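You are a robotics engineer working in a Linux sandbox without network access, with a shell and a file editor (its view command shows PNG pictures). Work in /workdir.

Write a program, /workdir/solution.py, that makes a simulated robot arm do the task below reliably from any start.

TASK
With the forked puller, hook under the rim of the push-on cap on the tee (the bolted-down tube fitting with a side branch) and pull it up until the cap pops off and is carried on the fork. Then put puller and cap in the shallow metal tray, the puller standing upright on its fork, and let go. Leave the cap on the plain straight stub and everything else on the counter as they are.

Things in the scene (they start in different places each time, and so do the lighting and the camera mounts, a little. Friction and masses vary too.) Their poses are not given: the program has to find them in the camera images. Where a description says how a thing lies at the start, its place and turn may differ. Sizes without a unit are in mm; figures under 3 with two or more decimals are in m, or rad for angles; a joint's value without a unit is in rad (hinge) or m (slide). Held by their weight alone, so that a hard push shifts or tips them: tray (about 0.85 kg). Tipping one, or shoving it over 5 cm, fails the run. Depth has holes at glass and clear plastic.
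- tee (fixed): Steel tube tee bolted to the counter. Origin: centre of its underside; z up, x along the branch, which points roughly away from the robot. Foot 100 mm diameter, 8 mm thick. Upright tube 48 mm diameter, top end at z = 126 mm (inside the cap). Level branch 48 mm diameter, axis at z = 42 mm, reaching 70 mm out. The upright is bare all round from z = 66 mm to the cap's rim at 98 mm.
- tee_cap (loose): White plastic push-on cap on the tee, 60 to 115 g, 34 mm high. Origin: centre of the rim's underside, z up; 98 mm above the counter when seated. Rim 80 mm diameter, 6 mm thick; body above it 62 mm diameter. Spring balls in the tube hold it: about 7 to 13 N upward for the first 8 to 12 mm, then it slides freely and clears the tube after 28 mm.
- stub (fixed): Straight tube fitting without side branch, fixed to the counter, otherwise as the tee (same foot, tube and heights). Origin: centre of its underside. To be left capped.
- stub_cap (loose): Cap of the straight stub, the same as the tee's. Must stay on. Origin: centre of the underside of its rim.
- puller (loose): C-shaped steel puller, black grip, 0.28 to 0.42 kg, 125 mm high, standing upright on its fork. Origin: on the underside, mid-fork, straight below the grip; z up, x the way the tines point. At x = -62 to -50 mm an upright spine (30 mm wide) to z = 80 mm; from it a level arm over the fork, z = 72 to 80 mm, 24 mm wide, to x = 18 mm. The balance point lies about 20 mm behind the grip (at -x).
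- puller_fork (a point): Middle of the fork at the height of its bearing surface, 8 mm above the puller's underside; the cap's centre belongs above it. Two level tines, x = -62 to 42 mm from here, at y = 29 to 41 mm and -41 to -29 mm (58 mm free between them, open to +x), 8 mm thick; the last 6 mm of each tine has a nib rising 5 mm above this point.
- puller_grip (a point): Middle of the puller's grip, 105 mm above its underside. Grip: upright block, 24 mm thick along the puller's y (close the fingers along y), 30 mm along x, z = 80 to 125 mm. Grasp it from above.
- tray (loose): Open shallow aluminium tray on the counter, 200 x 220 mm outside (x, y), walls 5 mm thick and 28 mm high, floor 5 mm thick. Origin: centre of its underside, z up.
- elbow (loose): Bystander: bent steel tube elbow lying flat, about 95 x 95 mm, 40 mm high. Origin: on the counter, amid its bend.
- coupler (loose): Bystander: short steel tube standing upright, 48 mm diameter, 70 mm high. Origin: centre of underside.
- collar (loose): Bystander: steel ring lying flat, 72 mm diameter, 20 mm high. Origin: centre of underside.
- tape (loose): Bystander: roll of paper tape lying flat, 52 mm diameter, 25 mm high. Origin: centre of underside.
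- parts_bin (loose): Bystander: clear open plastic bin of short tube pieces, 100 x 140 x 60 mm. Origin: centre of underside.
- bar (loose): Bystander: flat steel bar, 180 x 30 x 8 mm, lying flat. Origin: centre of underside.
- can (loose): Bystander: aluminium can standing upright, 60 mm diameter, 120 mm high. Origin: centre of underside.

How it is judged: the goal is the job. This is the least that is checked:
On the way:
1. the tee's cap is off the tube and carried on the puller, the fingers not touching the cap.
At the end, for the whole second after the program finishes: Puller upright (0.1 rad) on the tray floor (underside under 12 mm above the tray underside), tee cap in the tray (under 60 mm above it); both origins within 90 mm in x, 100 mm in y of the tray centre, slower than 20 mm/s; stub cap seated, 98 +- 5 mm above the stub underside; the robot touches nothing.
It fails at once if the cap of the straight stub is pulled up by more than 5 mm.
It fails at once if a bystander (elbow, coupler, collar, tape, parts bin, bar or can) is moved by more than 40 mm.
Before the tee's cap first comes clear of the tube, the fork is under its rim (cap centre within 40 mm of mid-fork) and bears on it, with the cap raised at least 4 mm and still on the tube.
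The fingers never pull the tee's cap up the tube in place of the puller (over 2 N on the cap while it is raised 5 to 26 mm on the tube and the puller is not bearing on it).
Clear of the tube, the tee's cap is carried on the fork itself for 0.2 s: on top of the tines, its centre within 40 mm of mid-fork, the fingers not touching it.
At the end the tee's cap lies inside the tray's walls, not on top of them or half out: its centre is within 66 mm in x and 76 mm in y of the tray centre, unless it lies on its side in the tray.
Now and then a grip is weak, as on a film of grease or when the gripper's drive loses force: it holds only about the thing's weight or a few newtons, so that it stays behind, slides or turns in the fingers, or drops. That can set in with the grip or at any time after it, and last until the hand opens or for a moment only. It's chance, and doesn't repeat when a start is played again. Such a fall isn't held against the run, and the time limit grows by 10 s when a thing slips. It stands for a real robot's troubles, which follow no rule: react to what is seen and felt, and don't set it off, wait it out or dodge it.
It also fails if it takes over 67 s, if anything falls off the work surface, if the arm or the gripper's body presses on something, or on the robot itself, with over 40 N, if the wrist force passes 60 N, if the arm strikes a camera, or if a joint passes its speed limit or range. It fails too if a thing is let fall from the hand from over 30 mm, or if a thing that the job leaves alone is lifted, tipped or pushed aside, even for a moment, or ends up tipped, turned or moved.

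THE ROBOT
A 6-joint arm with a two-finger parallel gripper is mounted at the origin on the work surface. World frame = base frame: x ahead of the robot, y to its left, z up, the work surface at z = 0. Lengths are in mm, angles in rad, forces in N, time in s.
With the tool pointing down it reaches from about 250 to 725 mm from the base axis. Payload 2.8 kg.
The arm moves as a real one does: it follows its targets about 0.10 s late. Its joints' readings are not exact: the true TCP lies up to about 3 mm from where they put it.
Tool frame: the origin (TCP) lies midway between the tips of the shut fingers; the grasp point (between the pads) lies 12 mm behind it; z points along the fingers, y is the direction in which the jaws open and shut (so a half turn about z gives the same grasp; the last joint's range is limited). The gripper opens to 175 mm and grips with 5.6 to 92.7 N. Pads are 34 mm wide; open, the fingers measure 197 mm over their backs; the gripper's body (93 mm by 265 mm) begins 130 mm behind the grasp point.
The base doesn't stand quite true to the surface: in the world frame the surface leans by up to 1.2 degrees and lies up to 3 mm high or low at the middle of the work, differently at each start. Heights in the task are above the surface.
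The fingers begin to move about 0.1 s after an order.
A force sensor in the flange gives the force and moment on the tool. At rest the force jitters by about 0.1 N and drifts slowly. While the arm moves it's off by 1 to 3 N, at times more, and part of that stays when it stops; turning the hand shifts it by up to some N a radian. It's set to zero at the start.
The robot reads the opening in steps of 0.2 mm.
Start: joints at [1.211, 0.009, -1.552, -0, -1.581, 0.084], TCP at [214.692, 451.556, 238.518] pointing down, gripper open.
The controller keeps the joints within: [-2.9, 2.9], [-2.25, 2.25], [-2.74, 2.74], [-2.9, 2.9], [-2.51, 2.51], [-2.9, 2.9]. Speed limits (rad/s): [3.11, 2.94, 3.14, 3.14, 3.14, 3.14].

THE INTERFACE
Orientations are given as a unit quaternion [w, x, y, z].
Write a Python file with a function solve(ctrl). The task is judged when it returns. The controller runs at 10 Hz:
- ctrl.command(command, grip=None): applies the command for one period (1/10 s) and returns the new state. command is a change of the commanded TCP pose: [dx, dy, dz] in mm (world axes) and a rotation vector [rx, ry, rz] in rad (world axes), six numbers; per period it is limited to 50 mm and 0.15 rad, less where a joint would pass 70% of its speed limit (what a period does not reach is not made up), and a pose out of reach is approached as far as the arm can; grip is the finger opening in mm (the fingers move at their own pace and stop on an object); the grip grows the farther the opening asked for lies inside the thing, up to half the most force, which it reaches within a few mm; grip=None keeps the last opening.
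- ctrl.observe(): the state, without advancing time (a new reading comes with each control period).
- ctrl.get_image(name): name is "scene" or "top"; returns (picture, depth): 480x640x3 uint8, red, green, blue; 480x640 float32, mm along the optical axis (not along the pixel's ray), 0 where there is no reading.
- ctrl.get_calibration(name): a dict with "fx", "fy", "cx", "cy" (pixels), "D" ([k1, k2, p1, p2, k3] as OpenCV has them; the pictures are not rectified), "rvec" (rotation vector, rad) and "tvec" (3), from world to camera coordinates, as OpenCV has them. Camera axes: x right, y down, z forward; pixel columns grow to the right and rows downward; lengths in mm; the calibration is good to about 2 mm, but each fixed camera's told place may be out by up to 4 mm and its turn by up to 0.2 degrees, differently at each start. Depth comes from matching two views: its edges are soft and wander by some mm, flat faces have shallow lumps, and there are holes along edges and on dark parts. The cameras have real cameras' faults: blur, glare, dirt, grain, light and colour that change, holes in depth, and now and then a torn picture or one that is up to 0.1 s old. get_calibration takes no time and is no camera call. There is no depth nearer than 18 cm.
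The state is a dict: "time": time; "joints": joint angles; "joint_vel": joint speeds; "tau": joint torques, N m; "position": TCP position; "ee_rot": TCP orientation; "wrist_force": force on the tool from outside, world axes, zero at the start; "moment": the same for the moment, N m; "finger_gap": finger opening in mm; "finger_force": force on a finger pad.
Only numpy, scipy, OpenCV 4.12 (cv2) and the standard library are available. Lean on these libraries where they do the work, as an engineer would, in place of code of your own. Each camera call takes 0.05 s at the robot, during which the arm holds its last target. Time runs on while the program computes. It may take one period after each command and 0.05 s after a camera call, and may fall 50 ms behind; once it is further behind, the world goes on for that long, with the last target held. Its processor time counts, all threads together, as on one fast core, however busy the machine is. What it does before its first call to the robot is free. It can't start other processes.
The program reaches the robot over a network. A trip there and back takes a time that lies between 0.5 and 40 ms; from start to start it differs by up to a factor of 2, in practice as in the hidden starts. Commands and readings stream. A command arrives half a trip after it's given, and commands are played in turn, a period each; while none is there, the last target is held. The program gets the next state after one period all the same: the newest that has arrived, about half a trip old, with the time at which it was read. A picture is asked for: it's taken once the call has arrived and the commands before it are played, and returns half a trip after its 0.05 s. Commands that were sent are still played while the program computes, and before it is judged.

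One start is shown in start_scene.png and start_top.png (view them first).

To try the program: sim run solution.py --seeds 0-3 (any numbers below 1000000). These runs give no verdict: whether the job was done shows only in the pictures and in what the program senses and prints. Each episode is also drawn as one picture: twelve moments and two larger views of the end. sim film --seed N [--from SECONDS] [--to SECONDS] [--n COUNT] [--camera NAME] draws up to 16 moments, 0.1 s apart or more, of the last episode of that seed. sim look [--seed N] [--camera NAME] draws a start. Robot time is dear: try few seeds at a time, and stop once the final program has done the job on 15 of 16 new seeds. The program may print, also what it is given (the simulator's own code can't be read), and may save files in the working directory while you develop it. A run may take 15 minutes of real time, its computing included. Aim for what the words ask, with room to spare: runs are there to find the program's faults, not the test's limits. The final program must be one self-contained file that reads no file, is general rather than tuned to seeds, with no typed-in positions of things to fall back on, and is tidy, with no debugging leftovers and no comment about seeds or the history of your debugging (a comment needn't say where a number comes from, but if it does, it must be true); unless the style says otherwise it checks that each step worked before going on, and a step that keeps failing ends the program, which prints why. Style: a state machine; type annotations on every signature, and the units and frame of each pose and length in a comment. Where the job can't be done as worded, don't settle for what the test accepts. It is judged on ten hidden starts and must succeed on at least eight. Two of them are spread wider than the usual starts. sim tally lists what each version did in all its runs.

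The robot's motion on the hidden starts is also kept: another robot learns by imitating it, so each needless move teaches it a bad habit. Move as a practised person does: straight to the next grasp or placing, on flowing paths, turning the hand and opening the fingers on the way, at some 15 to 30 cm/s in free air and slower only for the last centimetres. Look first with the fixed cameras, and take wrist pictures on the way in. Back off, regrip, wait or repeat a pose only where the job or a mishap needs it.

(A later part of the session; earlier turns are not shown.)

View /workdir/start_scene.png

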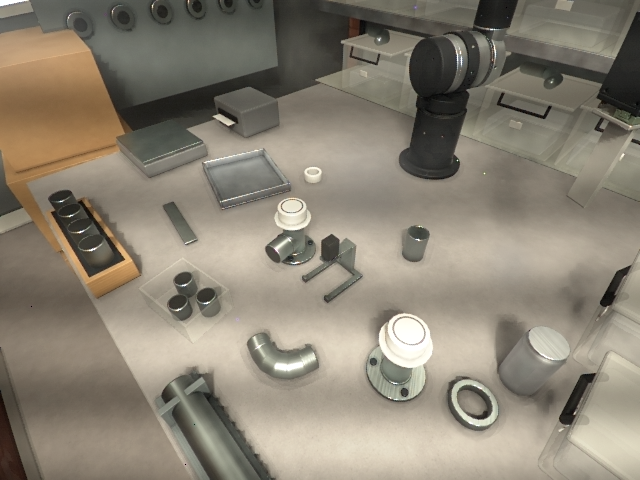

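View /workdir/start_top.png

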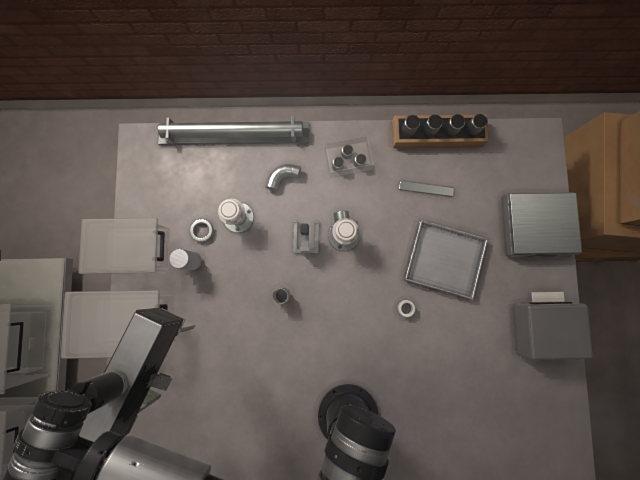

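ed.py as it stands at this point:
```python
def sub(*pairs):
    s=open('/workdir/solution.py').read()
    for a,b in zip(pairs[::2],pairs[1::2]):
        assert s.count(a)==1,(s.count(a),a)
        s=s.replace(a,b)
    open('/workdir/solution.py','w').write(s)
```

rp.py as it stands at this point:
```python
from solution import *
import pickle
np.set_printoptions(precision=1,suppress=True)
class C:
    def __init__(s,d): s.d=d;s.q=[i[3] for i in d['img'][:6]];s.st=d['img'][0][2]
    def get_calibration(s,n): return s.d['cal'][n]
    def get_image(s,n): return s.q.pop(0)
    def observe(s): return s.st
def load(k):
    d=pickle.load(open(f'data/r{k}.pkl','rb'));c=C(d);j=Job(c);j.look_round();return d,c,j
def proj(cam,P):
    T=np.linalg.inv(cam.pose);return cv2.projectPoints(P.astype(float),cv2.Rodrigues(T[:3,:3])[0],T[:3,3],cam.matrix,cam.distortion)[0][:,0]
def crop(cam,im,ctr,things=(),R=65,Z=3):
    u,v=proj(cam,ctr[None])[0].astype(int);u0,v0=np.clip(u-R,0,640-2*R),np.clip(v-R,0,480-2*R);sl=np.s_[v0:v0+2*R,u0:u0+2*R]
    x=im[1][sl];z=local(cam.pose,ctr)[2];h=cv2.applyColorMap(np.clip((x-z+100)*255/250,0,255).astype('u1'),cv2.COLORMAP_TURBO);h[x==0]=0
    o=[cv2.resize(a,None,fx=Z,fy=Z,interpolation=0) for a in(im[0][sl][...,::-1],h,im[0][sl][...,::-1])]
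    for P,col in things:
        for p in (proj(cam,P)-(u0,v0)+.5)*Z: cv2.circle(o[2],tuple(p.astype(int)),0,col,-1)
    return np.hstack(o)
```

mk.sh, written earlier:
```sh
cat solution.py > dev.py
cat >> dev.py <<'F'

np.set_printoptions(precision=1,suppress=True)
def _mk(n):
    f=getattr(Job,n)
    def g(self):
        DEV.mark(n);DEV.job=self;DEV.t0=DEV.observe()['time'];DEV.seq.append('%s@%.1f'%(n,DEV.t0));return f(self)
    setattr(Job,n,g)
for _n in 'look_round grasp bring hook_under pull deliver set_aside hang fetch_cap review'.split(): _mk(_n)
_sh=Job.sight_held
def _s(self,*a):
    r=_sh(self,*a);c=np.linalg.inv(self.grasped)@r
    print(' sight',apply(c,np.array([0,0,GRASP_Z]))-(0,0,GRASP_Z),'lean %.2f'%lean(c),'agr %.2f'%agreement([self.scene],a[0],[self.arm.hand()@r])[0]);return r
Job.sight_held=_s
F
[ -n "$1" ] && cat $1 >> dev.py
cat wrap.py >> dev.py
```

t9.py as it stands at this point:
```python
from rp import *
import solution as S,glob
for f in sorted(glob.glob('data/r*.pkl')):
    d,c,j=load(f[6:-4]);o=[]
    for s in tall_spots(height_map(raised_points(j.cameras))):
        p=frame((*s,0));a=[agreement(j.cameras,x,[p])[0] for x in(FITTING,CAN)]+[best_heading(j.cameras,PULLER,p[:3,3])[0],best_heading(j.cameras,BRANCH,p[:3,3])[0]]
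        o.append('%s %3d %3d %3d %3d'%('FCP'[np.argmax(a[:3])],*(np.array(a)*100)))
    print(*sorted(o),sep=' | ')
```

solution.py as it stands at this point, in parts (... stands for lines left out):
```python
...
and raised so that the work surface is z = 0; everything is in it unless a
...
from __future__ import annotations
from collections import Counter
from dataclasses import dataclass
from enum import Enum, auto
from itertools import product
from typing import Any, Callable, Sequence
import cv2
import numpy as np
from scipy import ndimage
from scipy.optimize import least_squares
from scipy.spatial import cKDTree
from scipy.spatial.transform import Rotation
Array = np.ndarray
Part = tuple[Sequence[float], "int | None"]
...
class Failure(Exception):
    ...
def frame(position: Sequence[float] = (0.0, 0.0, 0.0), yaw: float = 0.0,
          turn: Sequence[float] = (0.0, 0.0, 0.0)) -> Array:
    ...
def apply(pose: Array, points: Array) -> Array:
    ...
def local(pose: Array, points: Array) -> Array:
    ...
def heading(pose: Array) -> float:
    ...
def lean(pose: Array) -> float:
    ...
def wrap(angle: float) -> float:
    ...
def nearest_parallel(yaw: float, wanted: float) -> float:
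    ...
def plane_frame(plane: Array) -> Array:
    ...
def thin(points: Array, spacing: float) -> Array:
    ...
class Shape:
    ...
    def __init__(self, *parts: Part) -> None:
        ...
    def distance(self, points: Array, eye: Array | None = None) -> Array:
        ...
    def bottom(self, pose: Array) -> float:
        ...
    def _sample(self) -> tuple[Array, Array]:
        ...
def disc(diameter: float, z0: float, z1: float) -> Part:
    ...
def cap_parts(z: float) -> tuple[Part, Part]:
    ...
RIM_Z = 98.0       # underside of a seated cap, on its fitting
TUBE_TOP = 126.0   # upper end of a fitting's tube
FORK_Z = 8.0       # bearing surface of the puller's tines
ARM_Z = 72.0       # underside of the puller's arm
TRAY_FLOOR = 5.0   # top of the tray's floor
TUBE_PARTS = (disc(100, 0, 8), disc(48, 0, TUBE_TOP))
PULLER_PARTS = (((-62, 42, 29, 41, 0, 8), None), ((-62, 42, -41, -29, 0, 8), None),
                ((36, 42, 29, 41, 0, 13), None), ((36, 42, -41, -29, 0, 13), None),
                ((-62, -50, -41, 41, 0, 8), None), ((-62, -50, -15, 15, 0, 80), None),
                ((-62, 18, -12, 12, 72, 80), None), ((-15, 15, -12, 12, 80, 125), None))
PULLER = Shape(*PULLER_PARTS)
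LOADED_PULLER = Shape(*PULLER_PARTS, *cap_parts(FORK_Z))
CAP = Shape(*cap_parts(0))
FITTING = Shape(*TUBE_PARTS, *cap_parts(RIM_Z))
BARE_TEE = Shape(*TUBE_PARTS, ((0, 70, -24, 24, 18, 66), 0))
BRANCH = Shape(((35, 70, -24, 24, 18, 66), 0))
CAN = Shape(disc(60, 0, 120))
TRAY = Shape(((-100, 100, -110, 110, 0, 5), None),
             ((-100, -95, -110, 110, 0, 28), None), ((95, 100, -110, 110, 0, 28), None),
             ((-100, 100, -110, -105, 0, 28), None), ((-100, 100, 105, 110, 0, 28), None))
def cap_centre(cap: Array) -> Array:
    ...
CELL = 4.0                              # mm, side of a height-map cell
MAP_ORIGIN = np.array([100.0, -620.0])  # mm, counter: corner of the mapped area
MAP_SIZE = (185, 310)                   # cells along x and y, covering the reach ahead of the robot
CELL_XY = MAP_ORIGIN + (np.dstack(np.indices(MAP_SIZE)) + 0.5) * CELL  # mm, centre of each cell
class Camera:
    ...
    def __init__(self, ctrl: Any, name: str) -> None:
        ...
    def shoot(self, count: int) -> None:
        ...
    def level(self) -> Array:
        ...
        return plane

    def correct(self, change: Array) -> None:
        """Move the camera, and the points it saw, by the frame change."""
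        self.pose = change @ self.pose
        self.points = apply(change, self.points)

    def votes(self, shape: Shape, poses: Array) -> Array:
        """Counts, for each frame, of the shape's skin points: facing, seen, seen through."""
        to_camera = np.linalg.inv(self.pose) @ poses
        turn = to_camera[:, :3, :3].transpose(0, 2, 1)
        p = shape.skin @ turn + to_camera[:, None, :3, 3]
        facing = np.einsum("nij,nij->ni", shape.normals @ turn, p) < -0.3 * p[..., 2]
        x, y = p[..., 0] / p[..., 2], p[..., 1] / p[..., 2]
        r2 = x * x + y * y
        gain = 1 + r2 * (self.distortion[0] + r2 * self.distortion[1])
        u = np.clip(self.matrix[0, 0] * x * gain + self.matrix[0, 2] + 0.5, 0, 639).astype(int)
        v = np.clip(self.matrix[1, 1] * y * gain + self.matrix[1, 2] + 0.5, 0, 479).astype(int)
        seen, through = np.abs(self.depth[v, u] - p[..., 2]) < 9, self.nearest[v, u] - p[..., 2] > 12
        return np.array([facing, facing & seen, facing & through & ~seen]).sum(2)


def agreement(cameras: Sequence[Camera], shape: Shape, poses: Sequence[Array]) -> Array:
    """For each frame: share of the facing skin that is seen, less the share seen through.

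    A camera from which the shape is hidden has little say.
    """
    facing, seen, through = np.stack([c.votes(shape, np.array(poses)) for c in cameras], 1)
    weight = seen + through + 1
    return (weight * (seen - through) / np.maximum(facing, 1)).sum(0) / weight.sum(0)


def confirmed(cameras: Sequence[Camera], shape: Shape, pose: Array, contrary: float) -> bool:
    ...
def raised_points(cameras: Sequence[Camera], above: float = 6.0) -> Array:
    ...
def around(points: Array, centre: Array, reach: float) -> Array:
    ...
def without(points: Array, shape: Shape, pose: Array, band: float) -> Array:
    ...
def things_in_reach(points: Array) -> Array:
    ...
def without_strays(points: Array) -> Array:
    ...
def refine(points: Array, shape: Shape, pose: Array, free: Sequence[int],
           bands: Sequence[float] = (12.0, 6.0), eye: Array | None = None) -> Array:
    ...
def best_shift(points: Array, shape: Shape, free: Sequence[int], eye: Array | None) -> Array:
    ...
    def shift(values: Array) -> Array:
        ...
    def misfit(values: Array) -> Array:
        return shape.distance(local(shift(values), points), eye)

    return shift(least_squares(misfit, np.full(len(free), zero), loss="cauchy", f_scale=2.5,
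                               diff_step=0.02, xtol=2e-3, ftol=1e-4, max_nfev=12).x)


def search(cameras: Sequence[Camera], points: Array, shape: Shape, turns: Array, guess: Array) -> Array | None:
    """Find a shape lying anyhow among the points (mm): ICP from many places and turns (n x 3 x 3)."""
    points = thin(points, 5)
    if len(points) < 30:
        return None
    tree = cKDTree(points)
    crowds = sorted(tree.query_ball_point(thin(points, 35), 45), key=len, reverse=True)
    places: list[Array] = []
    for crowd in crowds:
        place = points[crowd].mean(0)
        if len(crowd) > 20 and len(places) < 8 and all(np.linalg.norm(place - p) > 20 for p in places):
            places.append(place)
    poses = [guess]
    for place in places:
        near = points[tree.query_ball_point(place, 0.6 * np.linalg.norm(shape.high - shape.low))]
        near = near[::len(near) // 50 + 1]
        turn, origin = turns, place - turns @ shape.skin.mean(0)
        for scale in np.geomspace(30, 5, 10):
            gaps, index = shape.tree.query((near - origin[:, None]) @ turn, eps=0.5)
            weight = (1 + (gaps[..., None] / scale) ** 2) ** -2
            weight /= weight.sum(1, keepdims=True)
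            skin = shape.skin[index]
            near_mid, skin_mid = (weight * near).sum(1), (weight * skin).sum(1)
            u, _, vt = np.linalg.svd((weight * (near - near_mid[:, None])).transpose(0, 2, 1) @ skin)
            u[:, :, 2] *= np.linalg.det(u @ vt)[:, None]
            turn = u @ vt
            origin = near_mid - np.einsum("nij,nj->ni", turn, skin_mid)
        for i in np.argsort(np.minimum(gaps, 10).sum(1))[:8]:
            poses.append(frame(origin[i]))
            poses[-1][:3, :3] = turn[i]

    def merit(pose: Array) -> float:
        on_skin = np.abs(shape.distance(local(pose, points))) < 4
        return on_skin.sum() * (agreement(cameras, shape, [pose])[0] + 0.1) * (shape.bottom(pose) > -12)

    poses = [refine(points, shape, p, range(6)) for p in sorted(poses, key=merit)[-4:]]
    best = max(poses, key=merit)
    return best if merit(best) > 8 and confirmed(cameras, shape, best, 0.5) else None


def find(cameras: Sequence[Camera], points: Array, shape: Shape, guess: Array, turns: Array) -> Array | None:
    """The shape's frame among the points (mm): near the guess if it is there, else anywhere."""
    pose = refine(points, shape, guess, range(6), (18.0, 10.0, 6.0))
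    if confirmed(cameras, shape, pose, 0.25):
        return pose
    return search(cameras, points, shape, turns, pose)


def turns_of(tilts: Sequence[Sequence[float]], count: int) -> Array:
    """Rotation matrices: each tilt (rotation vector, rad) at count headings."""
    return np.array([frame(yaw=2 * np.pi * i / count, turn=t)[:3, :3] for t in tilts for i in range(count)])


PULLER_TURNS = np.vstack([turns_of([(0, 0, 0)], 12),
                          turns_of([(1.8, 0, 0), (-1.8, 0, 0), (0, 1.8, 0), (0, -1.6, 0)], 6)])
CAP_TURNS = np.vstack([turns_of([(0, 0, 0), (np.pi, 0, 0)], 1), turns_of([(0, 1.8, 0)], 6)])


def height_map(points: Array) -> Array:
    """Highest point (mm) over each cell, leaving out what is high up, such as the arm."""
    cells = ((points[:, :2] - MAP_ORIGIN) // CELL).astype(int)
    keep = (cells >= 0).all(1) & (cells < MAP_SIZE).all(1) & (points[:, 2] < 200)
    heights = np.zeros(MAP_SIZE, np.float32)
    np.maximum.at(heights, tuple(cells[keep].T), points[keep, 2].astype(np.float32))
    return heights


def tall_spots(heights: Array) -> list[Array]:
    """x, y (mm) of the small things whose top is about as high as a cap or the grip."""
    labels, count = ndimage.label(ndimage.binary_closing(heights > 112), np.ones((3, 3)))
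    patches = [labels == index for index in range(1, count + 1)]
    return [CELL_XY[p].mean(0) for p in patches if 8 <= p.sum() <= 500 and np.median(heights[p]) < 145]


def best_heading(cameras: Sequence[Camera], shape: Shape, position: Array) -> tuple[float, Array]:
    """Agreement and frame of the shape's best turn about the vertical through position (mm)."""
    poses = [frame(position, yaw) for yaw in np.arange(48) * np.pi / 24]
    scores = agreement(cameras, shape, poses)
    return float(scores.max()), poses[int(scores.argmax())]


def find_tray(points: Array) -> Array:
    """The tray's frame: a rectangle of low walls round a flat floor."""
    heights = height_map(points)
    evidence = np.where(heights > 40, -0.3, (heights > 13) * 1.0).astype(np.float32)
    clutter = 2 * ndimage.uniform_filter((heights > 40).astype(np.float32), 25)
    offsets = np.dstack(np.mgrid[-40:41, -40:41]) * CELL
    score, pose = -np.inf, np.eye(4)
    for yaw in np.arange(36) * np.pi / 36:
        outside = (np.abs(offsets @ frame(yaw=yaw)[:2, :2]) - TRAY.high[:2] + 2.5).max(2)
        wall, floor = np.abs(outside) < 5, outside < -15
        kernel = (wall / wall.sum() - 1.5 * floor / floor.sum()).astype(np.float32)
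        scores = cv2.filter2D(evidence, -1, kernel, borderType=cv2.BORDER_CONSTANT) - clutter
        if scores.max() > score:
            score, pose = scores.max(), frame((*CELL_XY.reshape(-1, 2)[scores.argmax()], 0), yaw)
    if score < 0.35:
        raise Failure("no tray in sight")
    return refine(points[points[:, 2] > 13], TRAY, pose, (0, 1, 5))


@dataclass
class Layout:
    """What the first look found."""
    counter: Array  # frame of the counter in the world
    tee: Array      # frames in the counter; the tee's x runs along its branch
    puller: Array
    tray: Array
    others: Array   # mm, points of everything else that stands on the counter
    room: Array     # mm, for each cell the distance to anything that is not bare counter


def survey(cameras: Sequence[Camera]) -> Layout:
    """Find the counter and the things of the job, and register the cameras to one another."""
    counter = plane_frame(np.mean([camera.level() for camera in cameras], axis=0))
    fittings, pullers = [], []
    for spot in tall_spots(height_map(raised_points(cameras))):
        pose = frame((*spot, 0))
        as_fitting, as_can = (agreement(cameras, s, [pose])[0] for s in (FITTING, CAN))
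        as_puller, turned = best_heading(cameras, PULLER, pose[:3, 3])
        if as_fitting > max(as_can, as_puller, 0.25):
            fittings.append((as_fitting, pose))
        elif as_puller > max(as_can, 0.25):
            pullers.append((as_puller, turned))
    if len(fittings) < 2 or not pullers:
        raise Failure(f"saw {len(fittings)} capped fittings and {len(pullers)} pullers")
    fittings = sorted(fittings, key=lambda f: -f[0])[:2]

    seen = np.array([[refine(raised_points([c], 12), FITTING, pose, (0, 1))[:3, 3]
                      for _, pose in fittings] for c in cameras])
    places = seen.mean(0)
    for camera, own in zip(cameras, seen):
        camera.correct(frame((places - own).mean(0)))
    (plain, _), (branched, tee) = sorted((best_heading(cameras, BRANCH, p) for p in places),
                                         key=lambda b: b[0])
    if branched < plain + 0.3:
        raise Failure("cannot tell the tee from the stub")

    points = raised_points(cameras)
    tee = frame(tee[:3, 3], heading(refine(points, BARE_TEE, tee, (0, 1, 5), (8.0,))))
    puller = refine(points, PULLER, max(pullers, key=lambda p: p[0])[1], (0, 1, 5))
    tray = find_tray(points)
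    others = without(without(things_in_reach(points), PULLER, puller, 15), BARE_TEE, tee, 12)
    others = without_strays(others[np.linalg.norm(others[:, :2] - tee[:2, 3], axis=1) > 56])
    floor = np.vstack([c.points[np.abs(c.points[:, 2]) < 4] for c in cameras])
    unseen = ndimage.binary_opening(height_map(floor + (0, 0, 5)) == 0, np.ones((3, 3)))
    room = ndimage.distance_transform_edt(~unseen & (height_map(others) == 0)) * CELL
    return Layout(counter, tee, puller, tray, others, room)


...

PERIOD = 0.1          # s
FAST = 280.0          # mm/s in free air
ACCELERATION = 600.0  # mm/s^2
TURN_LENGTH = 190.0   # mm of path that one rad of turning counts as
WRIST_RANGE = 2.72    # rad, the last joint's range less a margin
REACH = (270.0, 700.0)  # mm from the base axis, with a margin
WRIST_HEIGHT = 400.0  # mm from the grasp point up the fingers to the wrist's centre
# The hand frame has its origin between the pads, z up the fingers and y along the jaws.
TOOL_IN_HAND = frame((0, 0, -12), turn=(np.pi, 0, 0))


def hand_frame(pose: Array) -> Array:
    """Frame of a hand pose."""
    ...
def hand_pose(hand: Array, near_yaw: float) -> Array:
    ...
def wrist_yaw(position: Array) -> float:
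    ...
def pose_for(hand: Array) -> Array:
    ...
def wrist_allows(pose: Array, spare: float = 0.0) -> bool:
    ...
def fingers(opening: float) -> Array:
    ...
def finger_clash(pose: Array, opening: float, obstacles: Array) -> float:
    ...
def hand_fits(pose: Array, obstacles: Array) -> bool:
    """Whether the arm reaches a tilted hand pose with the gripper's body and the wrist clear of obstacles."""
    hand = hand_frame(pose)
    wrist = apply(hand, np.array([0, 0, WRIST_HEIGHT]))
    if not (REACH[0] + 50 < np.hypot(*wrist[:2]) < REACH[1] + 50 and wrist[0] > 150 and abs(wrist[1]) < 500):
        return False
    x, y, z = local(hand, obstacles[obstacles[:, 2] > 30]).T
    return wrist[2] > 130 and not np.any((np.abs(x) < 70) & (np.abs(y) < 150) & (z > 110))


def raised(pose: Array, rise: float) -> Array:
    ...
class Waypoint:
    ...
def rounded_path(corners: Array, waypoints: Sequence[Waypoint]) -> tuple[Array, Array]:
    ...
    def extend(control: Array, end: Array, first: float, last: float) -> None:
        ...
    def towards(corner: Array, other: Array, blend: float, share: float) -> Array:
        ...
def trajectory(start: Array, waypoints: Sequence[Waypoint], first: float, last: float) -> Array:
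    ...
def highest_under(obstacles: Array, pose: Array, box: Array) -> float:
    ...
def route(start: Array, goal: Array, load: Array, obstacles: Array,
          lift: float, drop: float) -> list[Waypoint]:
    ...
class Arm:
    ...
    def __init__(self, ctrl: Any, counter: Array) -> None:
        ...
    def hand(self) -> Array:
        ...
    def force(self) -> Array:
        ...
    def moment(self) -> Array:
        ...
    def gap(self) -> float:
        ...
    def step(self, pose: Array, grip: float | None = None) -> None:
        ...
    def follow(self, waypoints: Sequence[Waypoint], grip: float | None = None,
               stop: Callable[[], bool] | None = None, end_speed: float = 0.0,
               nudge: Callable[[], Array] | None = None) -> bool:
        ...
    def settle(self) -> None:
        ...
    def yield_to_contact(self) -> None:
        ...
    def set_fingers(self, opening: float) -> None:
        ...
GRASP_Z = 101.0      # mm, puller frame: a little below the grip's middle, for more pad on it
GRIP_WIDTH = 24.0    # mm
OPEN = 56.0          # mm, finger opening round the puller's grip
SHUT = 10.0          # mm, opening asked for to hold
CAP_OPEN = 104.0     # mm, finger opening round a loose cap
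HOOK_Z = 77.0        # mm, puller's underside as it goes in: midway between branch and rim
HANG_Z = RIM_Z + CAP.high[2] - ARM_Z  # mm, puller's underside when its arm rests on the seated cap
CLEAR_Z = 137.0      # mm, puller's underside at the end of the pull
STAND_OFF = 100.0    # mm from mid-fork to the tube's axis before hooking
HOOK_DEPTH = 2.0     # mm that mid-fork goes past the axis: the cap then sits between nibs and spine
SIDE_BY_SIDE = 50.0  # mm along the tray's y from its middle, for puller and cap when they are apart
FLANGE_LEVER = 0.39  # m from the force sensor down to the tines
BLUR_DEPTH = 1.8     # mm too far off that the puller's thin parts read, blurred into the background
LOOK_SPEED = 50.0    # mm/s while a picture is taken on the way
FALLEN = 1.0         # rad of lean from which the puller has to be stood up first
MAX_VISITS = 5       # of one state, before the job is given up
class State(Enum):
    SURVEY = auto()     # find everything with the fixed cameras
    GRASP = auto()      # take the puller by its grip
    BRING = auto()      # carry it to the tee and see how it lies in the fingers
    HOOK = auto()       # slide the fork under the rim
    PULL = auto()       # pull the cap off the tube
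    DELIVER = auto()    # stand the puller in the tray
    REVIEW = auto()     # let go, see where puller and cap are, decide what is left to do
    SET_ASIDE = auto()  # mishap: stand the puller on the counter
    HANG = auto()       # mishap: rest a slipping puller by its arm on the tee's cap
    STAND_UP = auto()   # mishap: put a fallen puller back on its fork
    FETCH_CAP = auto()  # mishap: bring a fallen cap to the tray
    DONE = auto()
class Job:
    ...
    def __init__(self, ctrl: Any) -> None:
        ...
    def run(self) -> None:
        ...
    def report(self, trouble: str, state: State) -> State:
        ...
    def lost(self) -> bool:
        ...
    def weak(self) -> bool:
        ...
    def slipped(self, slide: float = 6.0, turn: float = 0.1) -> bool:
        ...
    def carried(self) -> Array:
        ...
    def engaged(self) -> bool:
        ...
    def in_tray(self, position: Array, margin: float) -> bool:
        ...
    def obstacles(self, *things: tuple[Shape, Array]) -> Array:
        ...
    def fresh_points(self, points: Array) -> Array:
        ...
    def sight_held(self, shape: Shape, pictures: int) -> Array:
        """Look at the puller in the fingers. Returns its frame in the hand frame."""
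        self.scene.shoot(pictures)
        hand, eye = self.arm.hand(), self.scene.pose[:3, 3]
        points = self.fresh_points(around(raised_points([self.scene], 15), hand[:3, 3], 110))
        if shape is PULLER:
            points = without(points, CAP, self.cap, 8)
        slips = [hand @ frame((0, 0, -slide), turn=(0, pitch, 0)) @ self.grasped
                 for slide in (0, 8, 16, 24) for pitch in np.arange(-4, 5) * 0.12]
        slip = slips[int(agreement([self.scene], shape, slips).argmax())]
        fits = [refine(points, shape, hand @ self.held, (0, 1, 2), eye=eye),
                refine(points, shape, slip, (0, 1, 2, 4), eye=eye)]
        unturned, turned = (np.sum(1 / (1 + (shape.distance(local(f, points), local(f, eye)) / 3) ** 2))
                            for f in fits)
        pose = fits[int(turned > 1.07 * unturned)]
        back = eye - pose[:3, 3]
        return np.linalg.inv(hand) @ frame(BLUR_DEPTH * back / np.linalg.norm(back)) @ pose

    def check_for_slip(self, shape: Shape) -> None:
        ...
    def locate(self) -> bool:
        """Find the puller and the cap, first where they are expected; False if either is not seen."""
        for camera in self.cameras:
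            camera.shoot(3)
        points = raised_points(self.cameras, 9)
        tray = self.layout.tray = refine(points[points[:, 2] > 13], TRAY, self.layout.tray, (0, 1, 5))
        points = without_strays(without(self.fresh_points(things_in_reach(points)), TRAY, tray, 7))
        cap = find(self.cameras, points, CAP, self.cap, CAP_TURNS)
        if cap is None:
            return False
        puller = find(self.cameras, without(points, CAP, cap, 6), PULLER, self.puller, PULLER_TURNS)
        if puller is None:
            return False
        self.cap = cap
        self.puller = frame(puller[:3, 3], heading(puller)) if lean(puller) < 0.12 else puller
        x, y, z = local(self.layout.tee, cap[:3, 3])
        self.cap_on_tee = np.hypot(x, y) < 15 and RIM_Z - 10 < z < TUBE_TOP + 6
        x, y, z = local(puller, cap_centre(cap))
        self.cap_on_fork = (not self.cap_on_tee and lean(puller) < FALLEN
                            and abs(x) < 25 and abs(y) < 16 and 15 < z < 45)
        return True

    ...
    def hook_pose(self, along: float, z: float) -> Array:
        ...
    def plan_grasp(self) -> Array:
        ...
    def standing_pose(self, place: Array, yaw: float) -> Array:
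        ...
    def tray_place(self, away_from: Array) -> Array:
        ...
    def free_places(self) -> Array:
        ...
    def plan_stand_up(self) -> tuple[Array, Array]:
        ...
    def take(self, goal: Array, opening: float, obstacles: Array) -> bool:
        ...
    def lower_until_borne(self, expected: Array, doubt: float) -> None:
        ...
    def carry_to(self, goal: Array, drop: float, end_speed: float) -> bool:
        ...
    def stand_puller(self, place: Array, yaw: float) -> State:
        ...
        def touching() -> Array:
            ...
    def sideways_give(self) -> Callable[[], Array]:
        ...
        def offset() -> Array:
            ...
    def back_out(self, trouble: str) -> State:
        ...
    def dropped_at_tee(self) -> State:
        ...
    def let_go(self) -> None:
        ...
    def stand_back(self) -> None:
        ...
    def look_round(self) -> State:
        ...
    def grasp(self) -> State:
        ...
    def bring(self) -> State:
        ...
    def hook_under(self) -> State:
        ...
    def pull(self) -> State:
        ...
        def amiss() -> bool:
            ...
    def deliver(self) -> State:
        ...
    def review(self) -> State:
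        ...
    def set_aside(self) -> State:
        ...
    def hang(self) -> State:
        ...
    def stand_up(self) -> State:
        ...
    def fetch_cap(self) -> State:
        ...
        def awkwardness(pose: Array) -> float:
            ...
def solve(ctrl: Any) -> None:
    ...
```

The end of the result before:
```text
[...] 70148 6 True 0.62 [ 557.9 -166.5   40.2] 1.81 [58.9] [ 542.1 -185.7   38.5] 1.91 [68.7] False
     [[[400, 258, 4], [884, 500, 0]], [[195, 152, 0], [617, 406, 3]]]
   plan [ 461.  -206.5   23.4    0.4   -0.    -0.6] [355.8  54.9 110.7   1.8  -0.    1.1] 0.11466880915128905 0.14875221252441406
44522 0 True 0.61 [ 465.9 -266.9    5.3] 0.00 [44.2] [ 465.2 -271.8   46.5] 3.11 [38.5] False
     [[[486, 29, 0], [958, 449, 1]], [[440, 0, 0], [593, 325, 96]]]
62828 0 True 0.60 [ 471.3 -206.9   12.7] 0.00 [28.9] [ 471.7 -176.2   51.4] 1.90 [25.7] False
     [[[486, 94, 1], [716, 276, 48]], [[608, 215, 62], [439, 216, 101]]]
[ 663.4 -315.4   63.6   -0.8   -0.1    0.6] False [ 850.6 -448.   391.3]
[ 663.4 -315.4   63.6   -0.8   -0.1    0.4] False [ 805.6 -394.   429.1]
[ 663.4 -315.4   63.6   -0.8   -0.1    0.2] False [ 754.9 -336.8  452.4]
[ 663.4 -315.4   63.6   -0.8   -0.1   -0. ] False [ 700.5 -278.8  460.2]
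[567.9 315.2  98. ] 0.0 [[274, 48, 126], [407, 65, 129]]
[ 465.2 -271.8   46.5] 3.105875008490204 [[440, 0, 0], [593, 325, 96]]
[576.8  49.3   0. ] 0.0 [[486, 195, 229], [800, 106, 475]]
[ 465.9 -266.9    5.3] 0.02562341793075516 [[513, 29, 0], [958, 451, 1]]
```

```bash
cd /workdir; python3 - <<'E'
from ed import sub
sub('''    if not (REACH[0] + 50 < np.hypot(*wrist[:2]) < REACH[1] + 50 and wrist[0] > 150 and abs(wrist[1]) < 500):
        return False
''','''    if not (np.hypot(*wrist[:2]) > REACH[0] + 50 and np.linalg.norm(wrist - SHOULDER) < WRIST_REACH
            and wrist[0] > 150 and abs(wrist[1]) < 500):
        return False
''',"WRIST_HEIGHT = 400.0 ","SHOULDER = np.array([0.0, 0.0, 290.0])  # mm, world\nWRIST_REACH = 810.0   # mm from the shoulder to the wrist's centre, with a margin\nWRIST_HEIGHT = 400.0 ",
'''    crowds = sorted(tree.query_ball_point(thin(points, 35), 45), key=len, reverse=True)''','''    size = np.linalg.norm(shape.high - shape.low)  # mm
    crowds = sorted(tree.query_ball_point(thin(points, 20), size / 4), key=len, reverse=True)''',
"len(places) < 8 and all(np.linalg.norm(place - p) > 20 for","len(places) < 10 and all(np.linalg.norm(place - p) > size / 8 for",
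"0.6 * np.linalg.norm(shape.high - shape.low))]","size / 2)]",
"turn, origin = turns, place - turns @ shape.skin.mean(0)","turn, origin = turns, place - (0, 0, 12) - turns @ shape.skin.mean(0)  # it is seen from above",
"np.geomspace(30, 5, 10)","np.geomspace(size / 8, 5, 10)",
"sorted(poses, key=merit)[-4:]","sorted(poses, key=merit)[-6:]",
"(agreement(cameras, shape, [pose])[0] + 0.1) * (shape.bottom(pose) > -12)","max(agreement(cameras, shape, [pose])[0], 0.01) ** 2 * (shape.bottom(pose) > -12)",
"merit(best) > 8 and","merit(best) > 2 and")
E
cat > t11.py <<'E'
from rp import *
import glob,time
for f in sorted(glob.glob('data/r*.pkl')):
    k=f[6:-4];d,c,j=load(k);I=[i for i in d['img'] if i[0]=='review']
    for n in range(0,len(I),6):
        j.puller=frame((200,-400,0));j.cap=frame((200,-400,0))
        c.q=[i[3] for i in I[n:n+6]];j.arm.state=I[n][2];t=time.time();r=j.locate()
        print(k,n,r,'%.2f'%(time.time()-t),j.puller[:3,3],'%.2f'%lean(j.puller),agreement(j.cameras,PULLER,[j.puller])*100,j.cap[:3,3],'%.2f'%lean(j.cap),agreement(j.cameras,CAP,[j.cap])*100,j.cap_on_tee,j.cap_on_fork)
E
python3 t11.py
```

```text
101053 0 True 0.75 [ 586.8 -242.2   43.3] 1.38 [65.9] [ 609.6 -294.5    9. ] 0.10 [48.1] False False
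36733 0 True 0.73 [ 574.7 -300.2   13.3] 0.00 [27.4] [ 571.  -266.5   53. ] 1.86 [37.] False False
44522 0 True 0.91 [ 465.6 -266.6   12.5] 0.00 [34.7] [ 463.8 -270.7   12.7] 0.02 [63.1] False True
47121 0 True 1.06 [416.9  79.8  41. ] 1.82 [70.4] [512.5  45.4 103.5] 1.51 [44.6] True False
49230 0 True 0.93 [ 453.5 -345.4    5.4] 0.00 [54.9] [ 476.5 -332.1   33.9] 2.30 [30.9] False True
59724 0 True 0.85 [ 489.3 -372.1    5.8] 0.00 [66.] [ 491.7 -337.5   32.8] 2.09 [50.3] False True
60312 0 True 0.50 [ 632.2 -206.7    3.6] 0.00 [61.2] [ 628.7 -204.2   12.1] 0.01 [79.6] False True
60550 0 True 0.63 [643.5 351.   64.7] 0.16 [28.1] [633.9 347.4 108.1] 1.54 [50.2] True False
60550 6 True 0.60 [644.2 348.5  64.7] 0.16 [29.6] [632.4 345.4 102.2] 0.11 [61.9] True False
60550 12 True 0.46 [ 569.6 -259.3    4.7] 0.00 [63.5] [ 567.7 -251.6   13.4] 0.02 [76.8] False True
62828 0 True 1.00 [ 463.7 -197.9    4.7] 0.00 [26.9] [ 489.5 -200.8   38. ] 2.50 [27.9] False True
70148 0 True 0.57 [ 558.4 -167.4   40.7] 1.80 [52.3] [ 542.3 -184.3   38.3] 1.89 [62.2] False False
70148 6 True 0.66 [ 558.  -166.5   40.3] 1.81 [59.4] [ 542.  -185.7   38.7] 1.91 [70.9] False False
73917 0 True 0.64 [446.2 142.9   0.2] 0.00 [36.3] [544.  208.8 109.2] 1.63 [60.5] True False
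73917 6 True 0.63 [438.9 115.  106.8] 2.34 [17.7] [554.2 197.8 109.9] 0.12 [68.2] True False
77159 0 True 0.68 [432.8 -45.1   0.4] 0.00 [70.5] [515.7 -98.9 100. ] 0.05 [64.5] True False
77159 6 True 0.80 [ 502.7 -304.     5.5] 0.00 [56.3] [ 498.9 -307.1   13.1] 0.03 [70.5] False True
78152 0 True 0.56 [496.8 310.7  69.6] 0.87 [38.2] [485.8 313.3  99.8] 0.05 [82.7] True False
82492 0 True 0.61 [ 577.5 -316.2    5.4] 0.00 [49.9] [ 590.  -293.5   31.1] 1.99 [41.] False True
```

```bash
cd /workdir; python3 - <<'E'
from ed import sub
s=open('/workdir/solution.py').read()
a=s.index("def search(");b=s.index("def height_map(")
sub(s[a:b],'''def turns_of(tilts: Sequence[Sequence[float]], count: int) -> Array:
    """Rotation matrices: each tilt (rotation vector, rad) at count headings."""
    return np.array([frame(yaw=2 * np.pi * i / count, turn=t)[:3, :3] for t in tilts for i in range(count)])


def frames_of(turns: Array, origins: Array) -> Array:
    """Frames from rotation matrices and origins (mm)."""
    poses = np.tile(np.eye(4), (len(origins), 1, 1))
    poses[:, :3, :3], poses[:, :3, 3] = turns, origins
    return poses


def propose_pullers(points: Array) -> Array:
    """Likely frames of a puller lying anyhow among the points (mm): ICP from many places and turns."""
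    turns = np.vstack([turns_of([(0, 0, 0)], 12),
                       turns_of([(1.8, 0, 0), (-1.8, 0, 0), (0, 1.8, 0), (0, -1.6, 0)], 6)])
    tree = cKDTree(points)
    places: list[Array] = []
    for crowd in sorted(tree.query_ball_point(thin(points, 35), 45), key=len, reverse=True):
        place = points[crowd].mean(0)
        if not places or (len(crowd) > 20 and np.linalg.norm(np.array(places) - place, axis=1).min() > 20):
            places.append(place)
    poses = []
    for place in places[:8]:
        near = points[tree.query_ball_point(place, 110)]
        near = near[::len(near) // 50 + 1]
        turn, origin = turns, place - turns @ PULLER.skin.mean(0)
        for scale in np.geomspace(30, 5, 10):
            gaps, index = PULLER.tree.query((near - origin[:, None]) @ turn, eps=0.5)
            weight = (1 + (gaps[..., None] / scale) ** 2) ** -2
            weight /= weight.sum(1, keepdims=True)
            skin = PULLER.skin[index]
            near_mid, skin_mid = (weight * near).sum(1), (weight * skin).sum(1)
            u, _, vt = np.linalg.svd((weight * (near - near_mid[:, None])).transpose(0, 2, 1) @ skin)
            u[:, :, 2] *= np.linalg.det(u @ vt)[:, None]
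            turn = u @ vt
            origin = near_mid - np.einsum("nij,nj->ni", turn, skin_mid)
        poses.append(frames_of(turn, origin)[np.argsort(np.minimum(gaps, 10).sum(1))[:10]])
    return np.vstack(poses)


def propose_caps(points: Array) -> Array:
    """Likely frames of a cap upright, upside down or on its side among the points (mm)."""
    points = thin(points, 9)
    points = points[::len(points) // 400 + 1]
    rests = [((0, 0, 0), 1, (0, 0, 34)),        # tilt (rad), headings to try and the point
             ((np.pi, 0, 0), 1, (0, 0, 28)),    # (mm, cap frame) that is seen from above
             ((0, 1.88, 0), 12, (-31, 0, 20))]
    return np.vstack([frames_of(turn, points - turn @ anchor)
                      for tilt, count, anchor in rests for turn in turns_of([tilt], count)])


def find(cameras: Sequence[Camera], points: Array, shape: Shape, guess: Array,
         propose: Callable[[Array], Array]) -> Array | None:
    """The shape's frame among the points (mm): near the guess if it is there, else the best proposal."""
    guess = refine(points, shape, guess, range(6), (18.0, 10.0, 6.0))
    if confirmed(cameras, shape, guess, 0.12):
        return guess
    points = thin(points, 5)
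    if len(points) < 30:
        return None

    def merit(pose: Array) -> float:
        on_skin = np.sum(np.abs(shape.distance(local(pose, points))) < 4)
        return on_skin * max(agreement(cameras, shape, [pose])[0], 0.01) * (shape.bottom(pose) > -12)

    poses = propose(points)
    poses = poses[np.argsort(agreement(cameras, shape, poses, 9))[-60:]]
    best = max([guess] + [refine(points, shape, p, range(6)) for p in sorted(poses, key=merit)[-6:]], key=merit)
    return best if merit(best) > 8 and confirmed(cameras, shape, best, 0.4) else None


''',
"self.cap, CAP_TURNS)","self.cap, propose_caps)","self.puller, PULLER_TURNS)","self.puller, propose_pullers)",
'''def votes(self, shape: Shape, poses: Array) -> Array:
        """Counts, for each frame, of the shape's skin points: facing, seen, seen through."""''','''def votes(self, shape: Shape, poses: Array, every: int = 1) -> Array:
        """Counts, for each frame, of every so many of the shape's skin points: facing, seen, seen through."""''',
"p = shape.skin @ turn + to","p = shape.skin[::every] @ turn + to","shape.normals @ turn","shape.normals[::every] @ turn",
"shape: Shape, poses: Sequence[Array]) -> Array:","shape: Shape, poses: Sequence[Array], every: int = 1) -> Array:","c.votes(shape, np.array(poses))","c.votes(shape, np.array(poses), every)",
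"slip = slips[int(agreement([self.scene], shape, slips).argmax())]","slip = slips[int(agreement([self.scene], shape, slips, 3).argmax())]")
E
python3 t11.py
```

```text
101053 0 True 1.15 [ 586.8 -242.2   43.4] 1.38 [65.9] [ 609.8 -294.6    9.1] 0.10 [49.2] False False
36733 0 True 0.93 [ 575.5 -298.9    4.8] 0.00 [59.6] [ 573.  -297.9   12.8] 0.05 [65.5] False True
44522 0 True 0.51 [ 465.4 -266.5    4.9] 0.00 [44.8] [ 463.7 -270.6   12.6] 0.03 [63.8] False True
47121 0 True 0.74 [416.9  79.9  40.9] 1.82 [70.7] [515.   46.1  99.8] 0.05 [62.8] True False
49230 0 True 0.47 [ 453.6 -345.6    5.6] 0.00 [54.9] [ 458.8 -346.4   12.4] 0.02 [67.9] False True
59724 0 True 0.62 [ 483.2 -360.6    2.2] 0.00 [31.4] [ 488.5 -365.7   12.7] 0.04 [61.6] False True
60312 0 True 0.44 [ 631.  -206.2    3.4] 0.00 [58.7] [ 628.8 -204.3   12. ] 0.01 [83.2] False True
60550 0 True 0.70 [643.3 351.   64.7] 0.16 [27.4] [630.3 355.7 116.8] 1.89 [57.6] True False
60550 6 True 1.20 [645.4 351.6  64.7] 0.17 [26.6] [631.8 351.1 112.5] 1.77 [57.1] True False
60550 12 True 0.86 [ 569.6 -259.3    4.7] 0.00 [63.5] [ 567.7 -251.6   13.4] 0.02 [78.5] False True
62828 0 True 0.86 [ 464.7 -197.6    3.7] 0.00 [27.9] [ 473.4 -207.3   12.4] 0.07 [68.5] False True
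70148 0 True 0.84 [ 558.3 -167.3   40.7] 1.80 [52.1] [ 542.1 -184.9   38.4] 1.89 [64.8] False False
70148 6 True 1.02 [ 558.  -166.5   40.3] 1.81 [59.3] [ 541.9 -186.1   38.7] 1.91 [71.1] False False
73917 0 True 0.79 [446.2 143.    0.2] 0.00 [36.9] [549.9 195.  105.4] 1.68 [53.6] True False
73917 6 True 1.34 [441.  123.3  99.2] 2.36 [50.5] [554.2 197.8 109.9] 0.12 [68.1] True False
77159 0 True 0.58 [433.1 -45.    0.5] 0.00 [70.3] [515.7 -99.2  99.8] 0.05 [66.2] True False
77159 6 True 0.81 [ 491.6 -297.5    2.1] 0.00 [34.] [ 499.  -307.2   13.1] 0.03 [68.7] False True
78152 0 True 1.10 [497.6 310.6  70.9] 0.88 [37.7] [485.1 313.5  99.9] 0.04 [81.6] True False
82492 0 True 0.52 [ 572.5 -313.7    4.4] 0.00 [47.] [ 570.9 -313.6   13.2] 0.03 [68.6] False True
```

```bash
cd /workdir; python3 - <<'E'
from ed import sub
sub("    guess = refine(points, shape, guess, range(6), (18.0, 10.0, 6.0))\n","    eye = cameras[-1].pose[:3, 3]  # the oblique camera: it also faces most of what the top one sees\n    guess = refine(points, shape, guess, range(6), (18.0, 10.0, 6.0), eye)\n",
"    best = max([guess] + [refine(points, shape, p, range(6)) for p in sorted(poses, key=merit)[-6:]], key=merit)","    fits = [refine(points, shape, p, range(6), (16.0, 7.0), eye) for p in sorted(poses, key=merit)[-6:]]\n    best = max([guess] + fits, key=merit)",
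"key=lambda p: p[0])[1], (0, 1, 5))","key=lambda p: p[0])[1], (0, 1, 5), eye=cameras[-1].pose[:3, 3])")
E
python3 t11.py | cut -c1-70;  sh mk.sh fault.py; sim run dev.py --seeds 8-10 | grep -v -e printed;  sim run dev.py --seeds 13-15 | grep -v -e printed
```

```text
101053 0 True 0.83 [ 587.5 -242.9   43.4] 1.38 [63.8] [ 609.7 -294.6  
36733 0 True 0.72 [ 579.1 -296.3    4.1] 0.00 [60.8] [ 573.1 -297.2   
44522 0 True 0.45 [ 465.1 -267.9    4.8] 0.00 [45.1] [ 463.8 -270.6   
47121 0 True 0.74 [416.5  80.3  40.2] 1.81 [70.8] [510.6  44.7 107.7] 
49230 0 True 0.49 [ 454.1 -343.4    5. ] 0.00 [54.7] [ 458.4 -344.3   
59724 0 True 1.02 [ 489.9 -371.8    4.6] 0.00 [67.3] [ 488.7 -364.5   
60312 0 True 0.65 [ 632.  -207.3    3.8] 0.00 [61.6] [ 629.5 -202.6   
60550 0 False 0.57 [ 200. -400.    0.] 0.00 [-15.8] [ 200. -400.    0.
60550 6 True 0.54 [645.6 350.7  64.2] 0.17 [30.9] [630.5 353.3 116.1] 
60550 12 True 0.41 [ 570.2 -260.6    4.8] 0.00 [63.2] [ 567.7 -251.6  
62828 0 True 0.44 [ 473.9 -205.1    3.6] 0.00 [54.9] [ 473.6 -206.9   
70148 0 True 0.51 [ 556.8 -168.    40.9] 1.82 [52.] [ 546.1 -181.9   4
70148 6 True 0.56 [ 557.5 -168.4   40. ] 1.82 [58.8] [ 542.  -185.5   
73917 0 True 0.88 [445.5 143.4   1. ] 0.00 [39.3] [550.  195.2 105.5] 
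73917 6 True 1.13 [439.2 122.9  97.9] 2.38 [52.2] [556.1 199.1 110.3] 
77159 0 True 0.86 [432.9 -45.1   0.3] 0.00 [71.5] [516.  -98.5 100. ] 
77159 6 True 0.99 [ 497.5 -307.6    3.6] 0.00 [62.5] [ 499.  -306.8   
78152 0 True 0.75 [497.4 310.   70.7] 0.89 [39.] [484.9 313.5  99.9] 0
82492 0 True 0.46 [ 574.7 -315.     4.4] 0.00 [49.4] [ 570.3 -312.6   
seed 8: stopped at 9.38 s: the force at the wrist passed 60 N (9.38 s, 1.07 s of it while the program computed)
  peaks (forces smoothed over 0.04 s; joint_speed as a share of its limit): {'wrist_N': 62.26, 'joint_speed': 0.62}
    FAULT bring 5.2917 40
    5.6 s: the puller left the fingers; next REVIEW
     locate True [411.7  84.3  40.2] lean 1.81 agr 0.68 cap [515.5  45.6 100. ] lean 0.08 agr 0.61 True False tray-rel [ 186.7 -341.3   40.2]
    7.3 s: the puller has fallen over; next STAND_UP
seed 9: ran (20.32 s, 1.02 s of it while the program computed)
  peaks (forces smoothed over 0.04 s; joint_speed as a share of its limit): {'wrist_N': 10.49, 'joint_speed': 0.27}
     sight [ 1.3 -1.1 -0.5] lean 0.06 agr 0.35
    FAULT pull 7.1833 23.9
     sight [-0.1 -0.5  3.3] lean 0.00 agr 0.35
    7.7 s: the cap holds and the puller does not; next HANG
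     locate True [634.1 347.2  59.7] lean 0.00 agr 0.35 cap [631.8 345.  100.9] lean 0.07 agr 0.54 True False tray-rel [265.6 549.   59.7]
     sight [-1.8  1.   2.1] lean 0.00 agr 0.41
     sight [ 0.6  0.2 -0.7] lean 0.00 agr 0.54
     locate True [ 572.6 -254.6    4.3] lean 0.00 agr 0.63 cap [ 569.8 -256.    13.7] lean 0.02 agr 0.78 False True tray-rel [9.7 1.5 4.3]
    log 60550 look_round@0.1 grasp@0.8 bring@3.7 hook_under@5.8 pull@7.2 hang@7.7 review@9.3 grasp@10.8 hook_under@11.9 pull@12.3 deliver@13.5 review@17.4
seed 10: ran (18.71 s, 1.16 s of it while the program computed)
  peaks (forces smoothed over 0.04 s; joint_speed as a share of its limit): {'wrist_N': 11.35, 'joint_speed': 0.4}
     sight [ 0.3 -0.7  0.5] lean 0.00 agr 0.62
     sight [-0.2  0.6  0.8] lean 0.00 agr 0.59
    FAULT deliver 9.375 40
    9.7 s: the puller fell on the way; next REVIEW
     locate True [ 581.7 -245.7   11.5] lean 0.27 agr 0.59 cap [ 575.4 -262.    32.9] lean 1.84 agr 0.54 False False tray-rel [ -18.5 -100.2   11.5]
     sight [-3.6 -2.2  3.5] lean 0.00 agr 0.40
     locate True [ 548.5 -388.8    4.3] lean 0.00 agr 0.56 cap [ 548.2 -401.9    9.7] lean 0.08 agr 0.71 False True tray-rel [-5.9 46.4  4.3]
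    log 101053 look_round@0.0 grasp@0.7 bring@3.6 hook_under@5.8 pull@7.2 deliver@8.4 review@9.7 grasp@11.5 deliver@13.2 review@15.8
seed 8 drawn, picture: /workdir/pics/film_41_8.png
seed 9 drawn, picture: /workdir/pics/film_41_9.png
seed 10 drawn, picture: /workdir/pics/film_41_10.png
3 run
seed 13: stopped at 12.53 s: the force at the wrist passed 60 N (12.53 s, 0.62 s of it while the program computed)
  peaks (forces smoothed over 0.04 s; joint_speed as a share of its limit): {'wrist_N': 60.51, 'joint_speed': 0.54}
     sight [-0.5  1.7  0.3] lean 0.00 agr 0.52
    FAULT hook_under 7.4417 40
    7.7 s: the puller slid out of the fingers; next REVIEW
     locate True [496.9 310.5  72.4] lean 0.86 agr 0.38 cap [485.8 314.2  99.7] lean 0.03 agr 0.79 True False tray-rel [272.8 632.3  72.4]
seed 14: ran (11.87 s, 1.4 s of it while the program computed)
  peaks (forces smoothed over 0.04 s; joint_speed as a share of its limit): {'wrist_N': 8.96, 'joint_speed': 0.45}
     sight [-0.7 -1.   0.9] lean 0.00 agr 0.43
    FAULT pull 8.125 40
     sight [  1.7   0.6 -22.2] lean 0.02 agr 0.22
    8.4 s: the puller slid in the fingers and the cap is still on the tube; next HANG
     locate True [401.8  81.6  99.6] lean 2.35 agr 0.45 cap [555.1 199.3 108.3] lean 0.23 agr 0.68 True False tray-rel [-90.1 460.1  99.6]
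    10.6 s: the puller has fallen over; next STAND_UP
    Giving up: the puller has fallen over where the hand cannot stand it up
    log 73917 look_round@0.1 grasp@0.8 bring@3.9 hook_under@5.8 pull@7.2 hang@8.4 review@8.6 stand_up@10.6
seed 15: stopped at 43.33 s: the program stopped with an error, or used up its computing time (43.33 s, 2.15 s of it while the program computed)
  peaks (forces smoothed over 0.04 s; joint_speed as a share of its limit): {'wrist_N': 14.09, 'joint_speed': 0.5}
    Traceback (most recent call last):
      File "/workdir/dev.py", line 1277, in solve
        pickle.dump(dict(log=w.log,img=w.img,cal=w.cal),open(f'data/r{k}.pkl','wb'));print('log',k,' '.join(w.seq))
        ~~~~~~~~~~~^^^^^^^^^^^^^^^^^^^^^^^^^^^^^^^^^^^^^^^^^^^^^^^^^^^^^^^^^^^^^^^^^
    OSError: [Errno 27] File too large
     sight [ 0.4  1.  -0.6] lean 0.00 agr 0.58
     sight [-1.1 -0.3  1.7] lean 0.00 agr 0.58
    FAULT deliver 8.4333 40
    8.7 s: the puller fell on the way; next REVIEW
     locate False [455.7 147.4   0. ] lean 0.00 agr -0.33 cap [559.4 -14.1  98. ] lean 0.00 agr -0.13 False True tray-rel [-96.5 503.    0. ]
     locate True [ 520.1 -112.2   40.2] lean 1.83 agr 0.58 cap [ 536.6 -131.2   43. ] lean 1.91 agr 0.49 False False tray-rel [-44.2 244.3  40.2]
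    13.0 s: the puller has fallen over; next STAND_UP
     locate True [313.3  94.9  -0.2] lean 0.00 agr 0.55 cap [ 539.  -132.9   43.7] lean 1.98 agr 0.60 False False tray-rel [-244.   458.1   -0.2]
     locate True [315.   90.   -0.2] lean 0.00 agr 0.58 cap [ 574.4 -417.6   44.8] lean 1.94 agr 0.70 False False tray-rel [-241.1  453.7   -0.2]
     sight [-2.7  0.2 -0.5] lean 0.00 agr 0.57
     locate True [ 578.7 -302.     3.7] lean 0.00 agr 0.61 cap [ 574.1 -417.7   46.1] lean 1.94 agr 0.53 False False tray-rel [ 6.9 52.   3.7]
seed 13 drawn, picture: /workdir/pics/film_44_13.png
seed 14 drawn, picture: /workdir/pics/film_44_14.png
seed 15 drawn, picture: /workdir/pics/film_44_15.png
3 run
```

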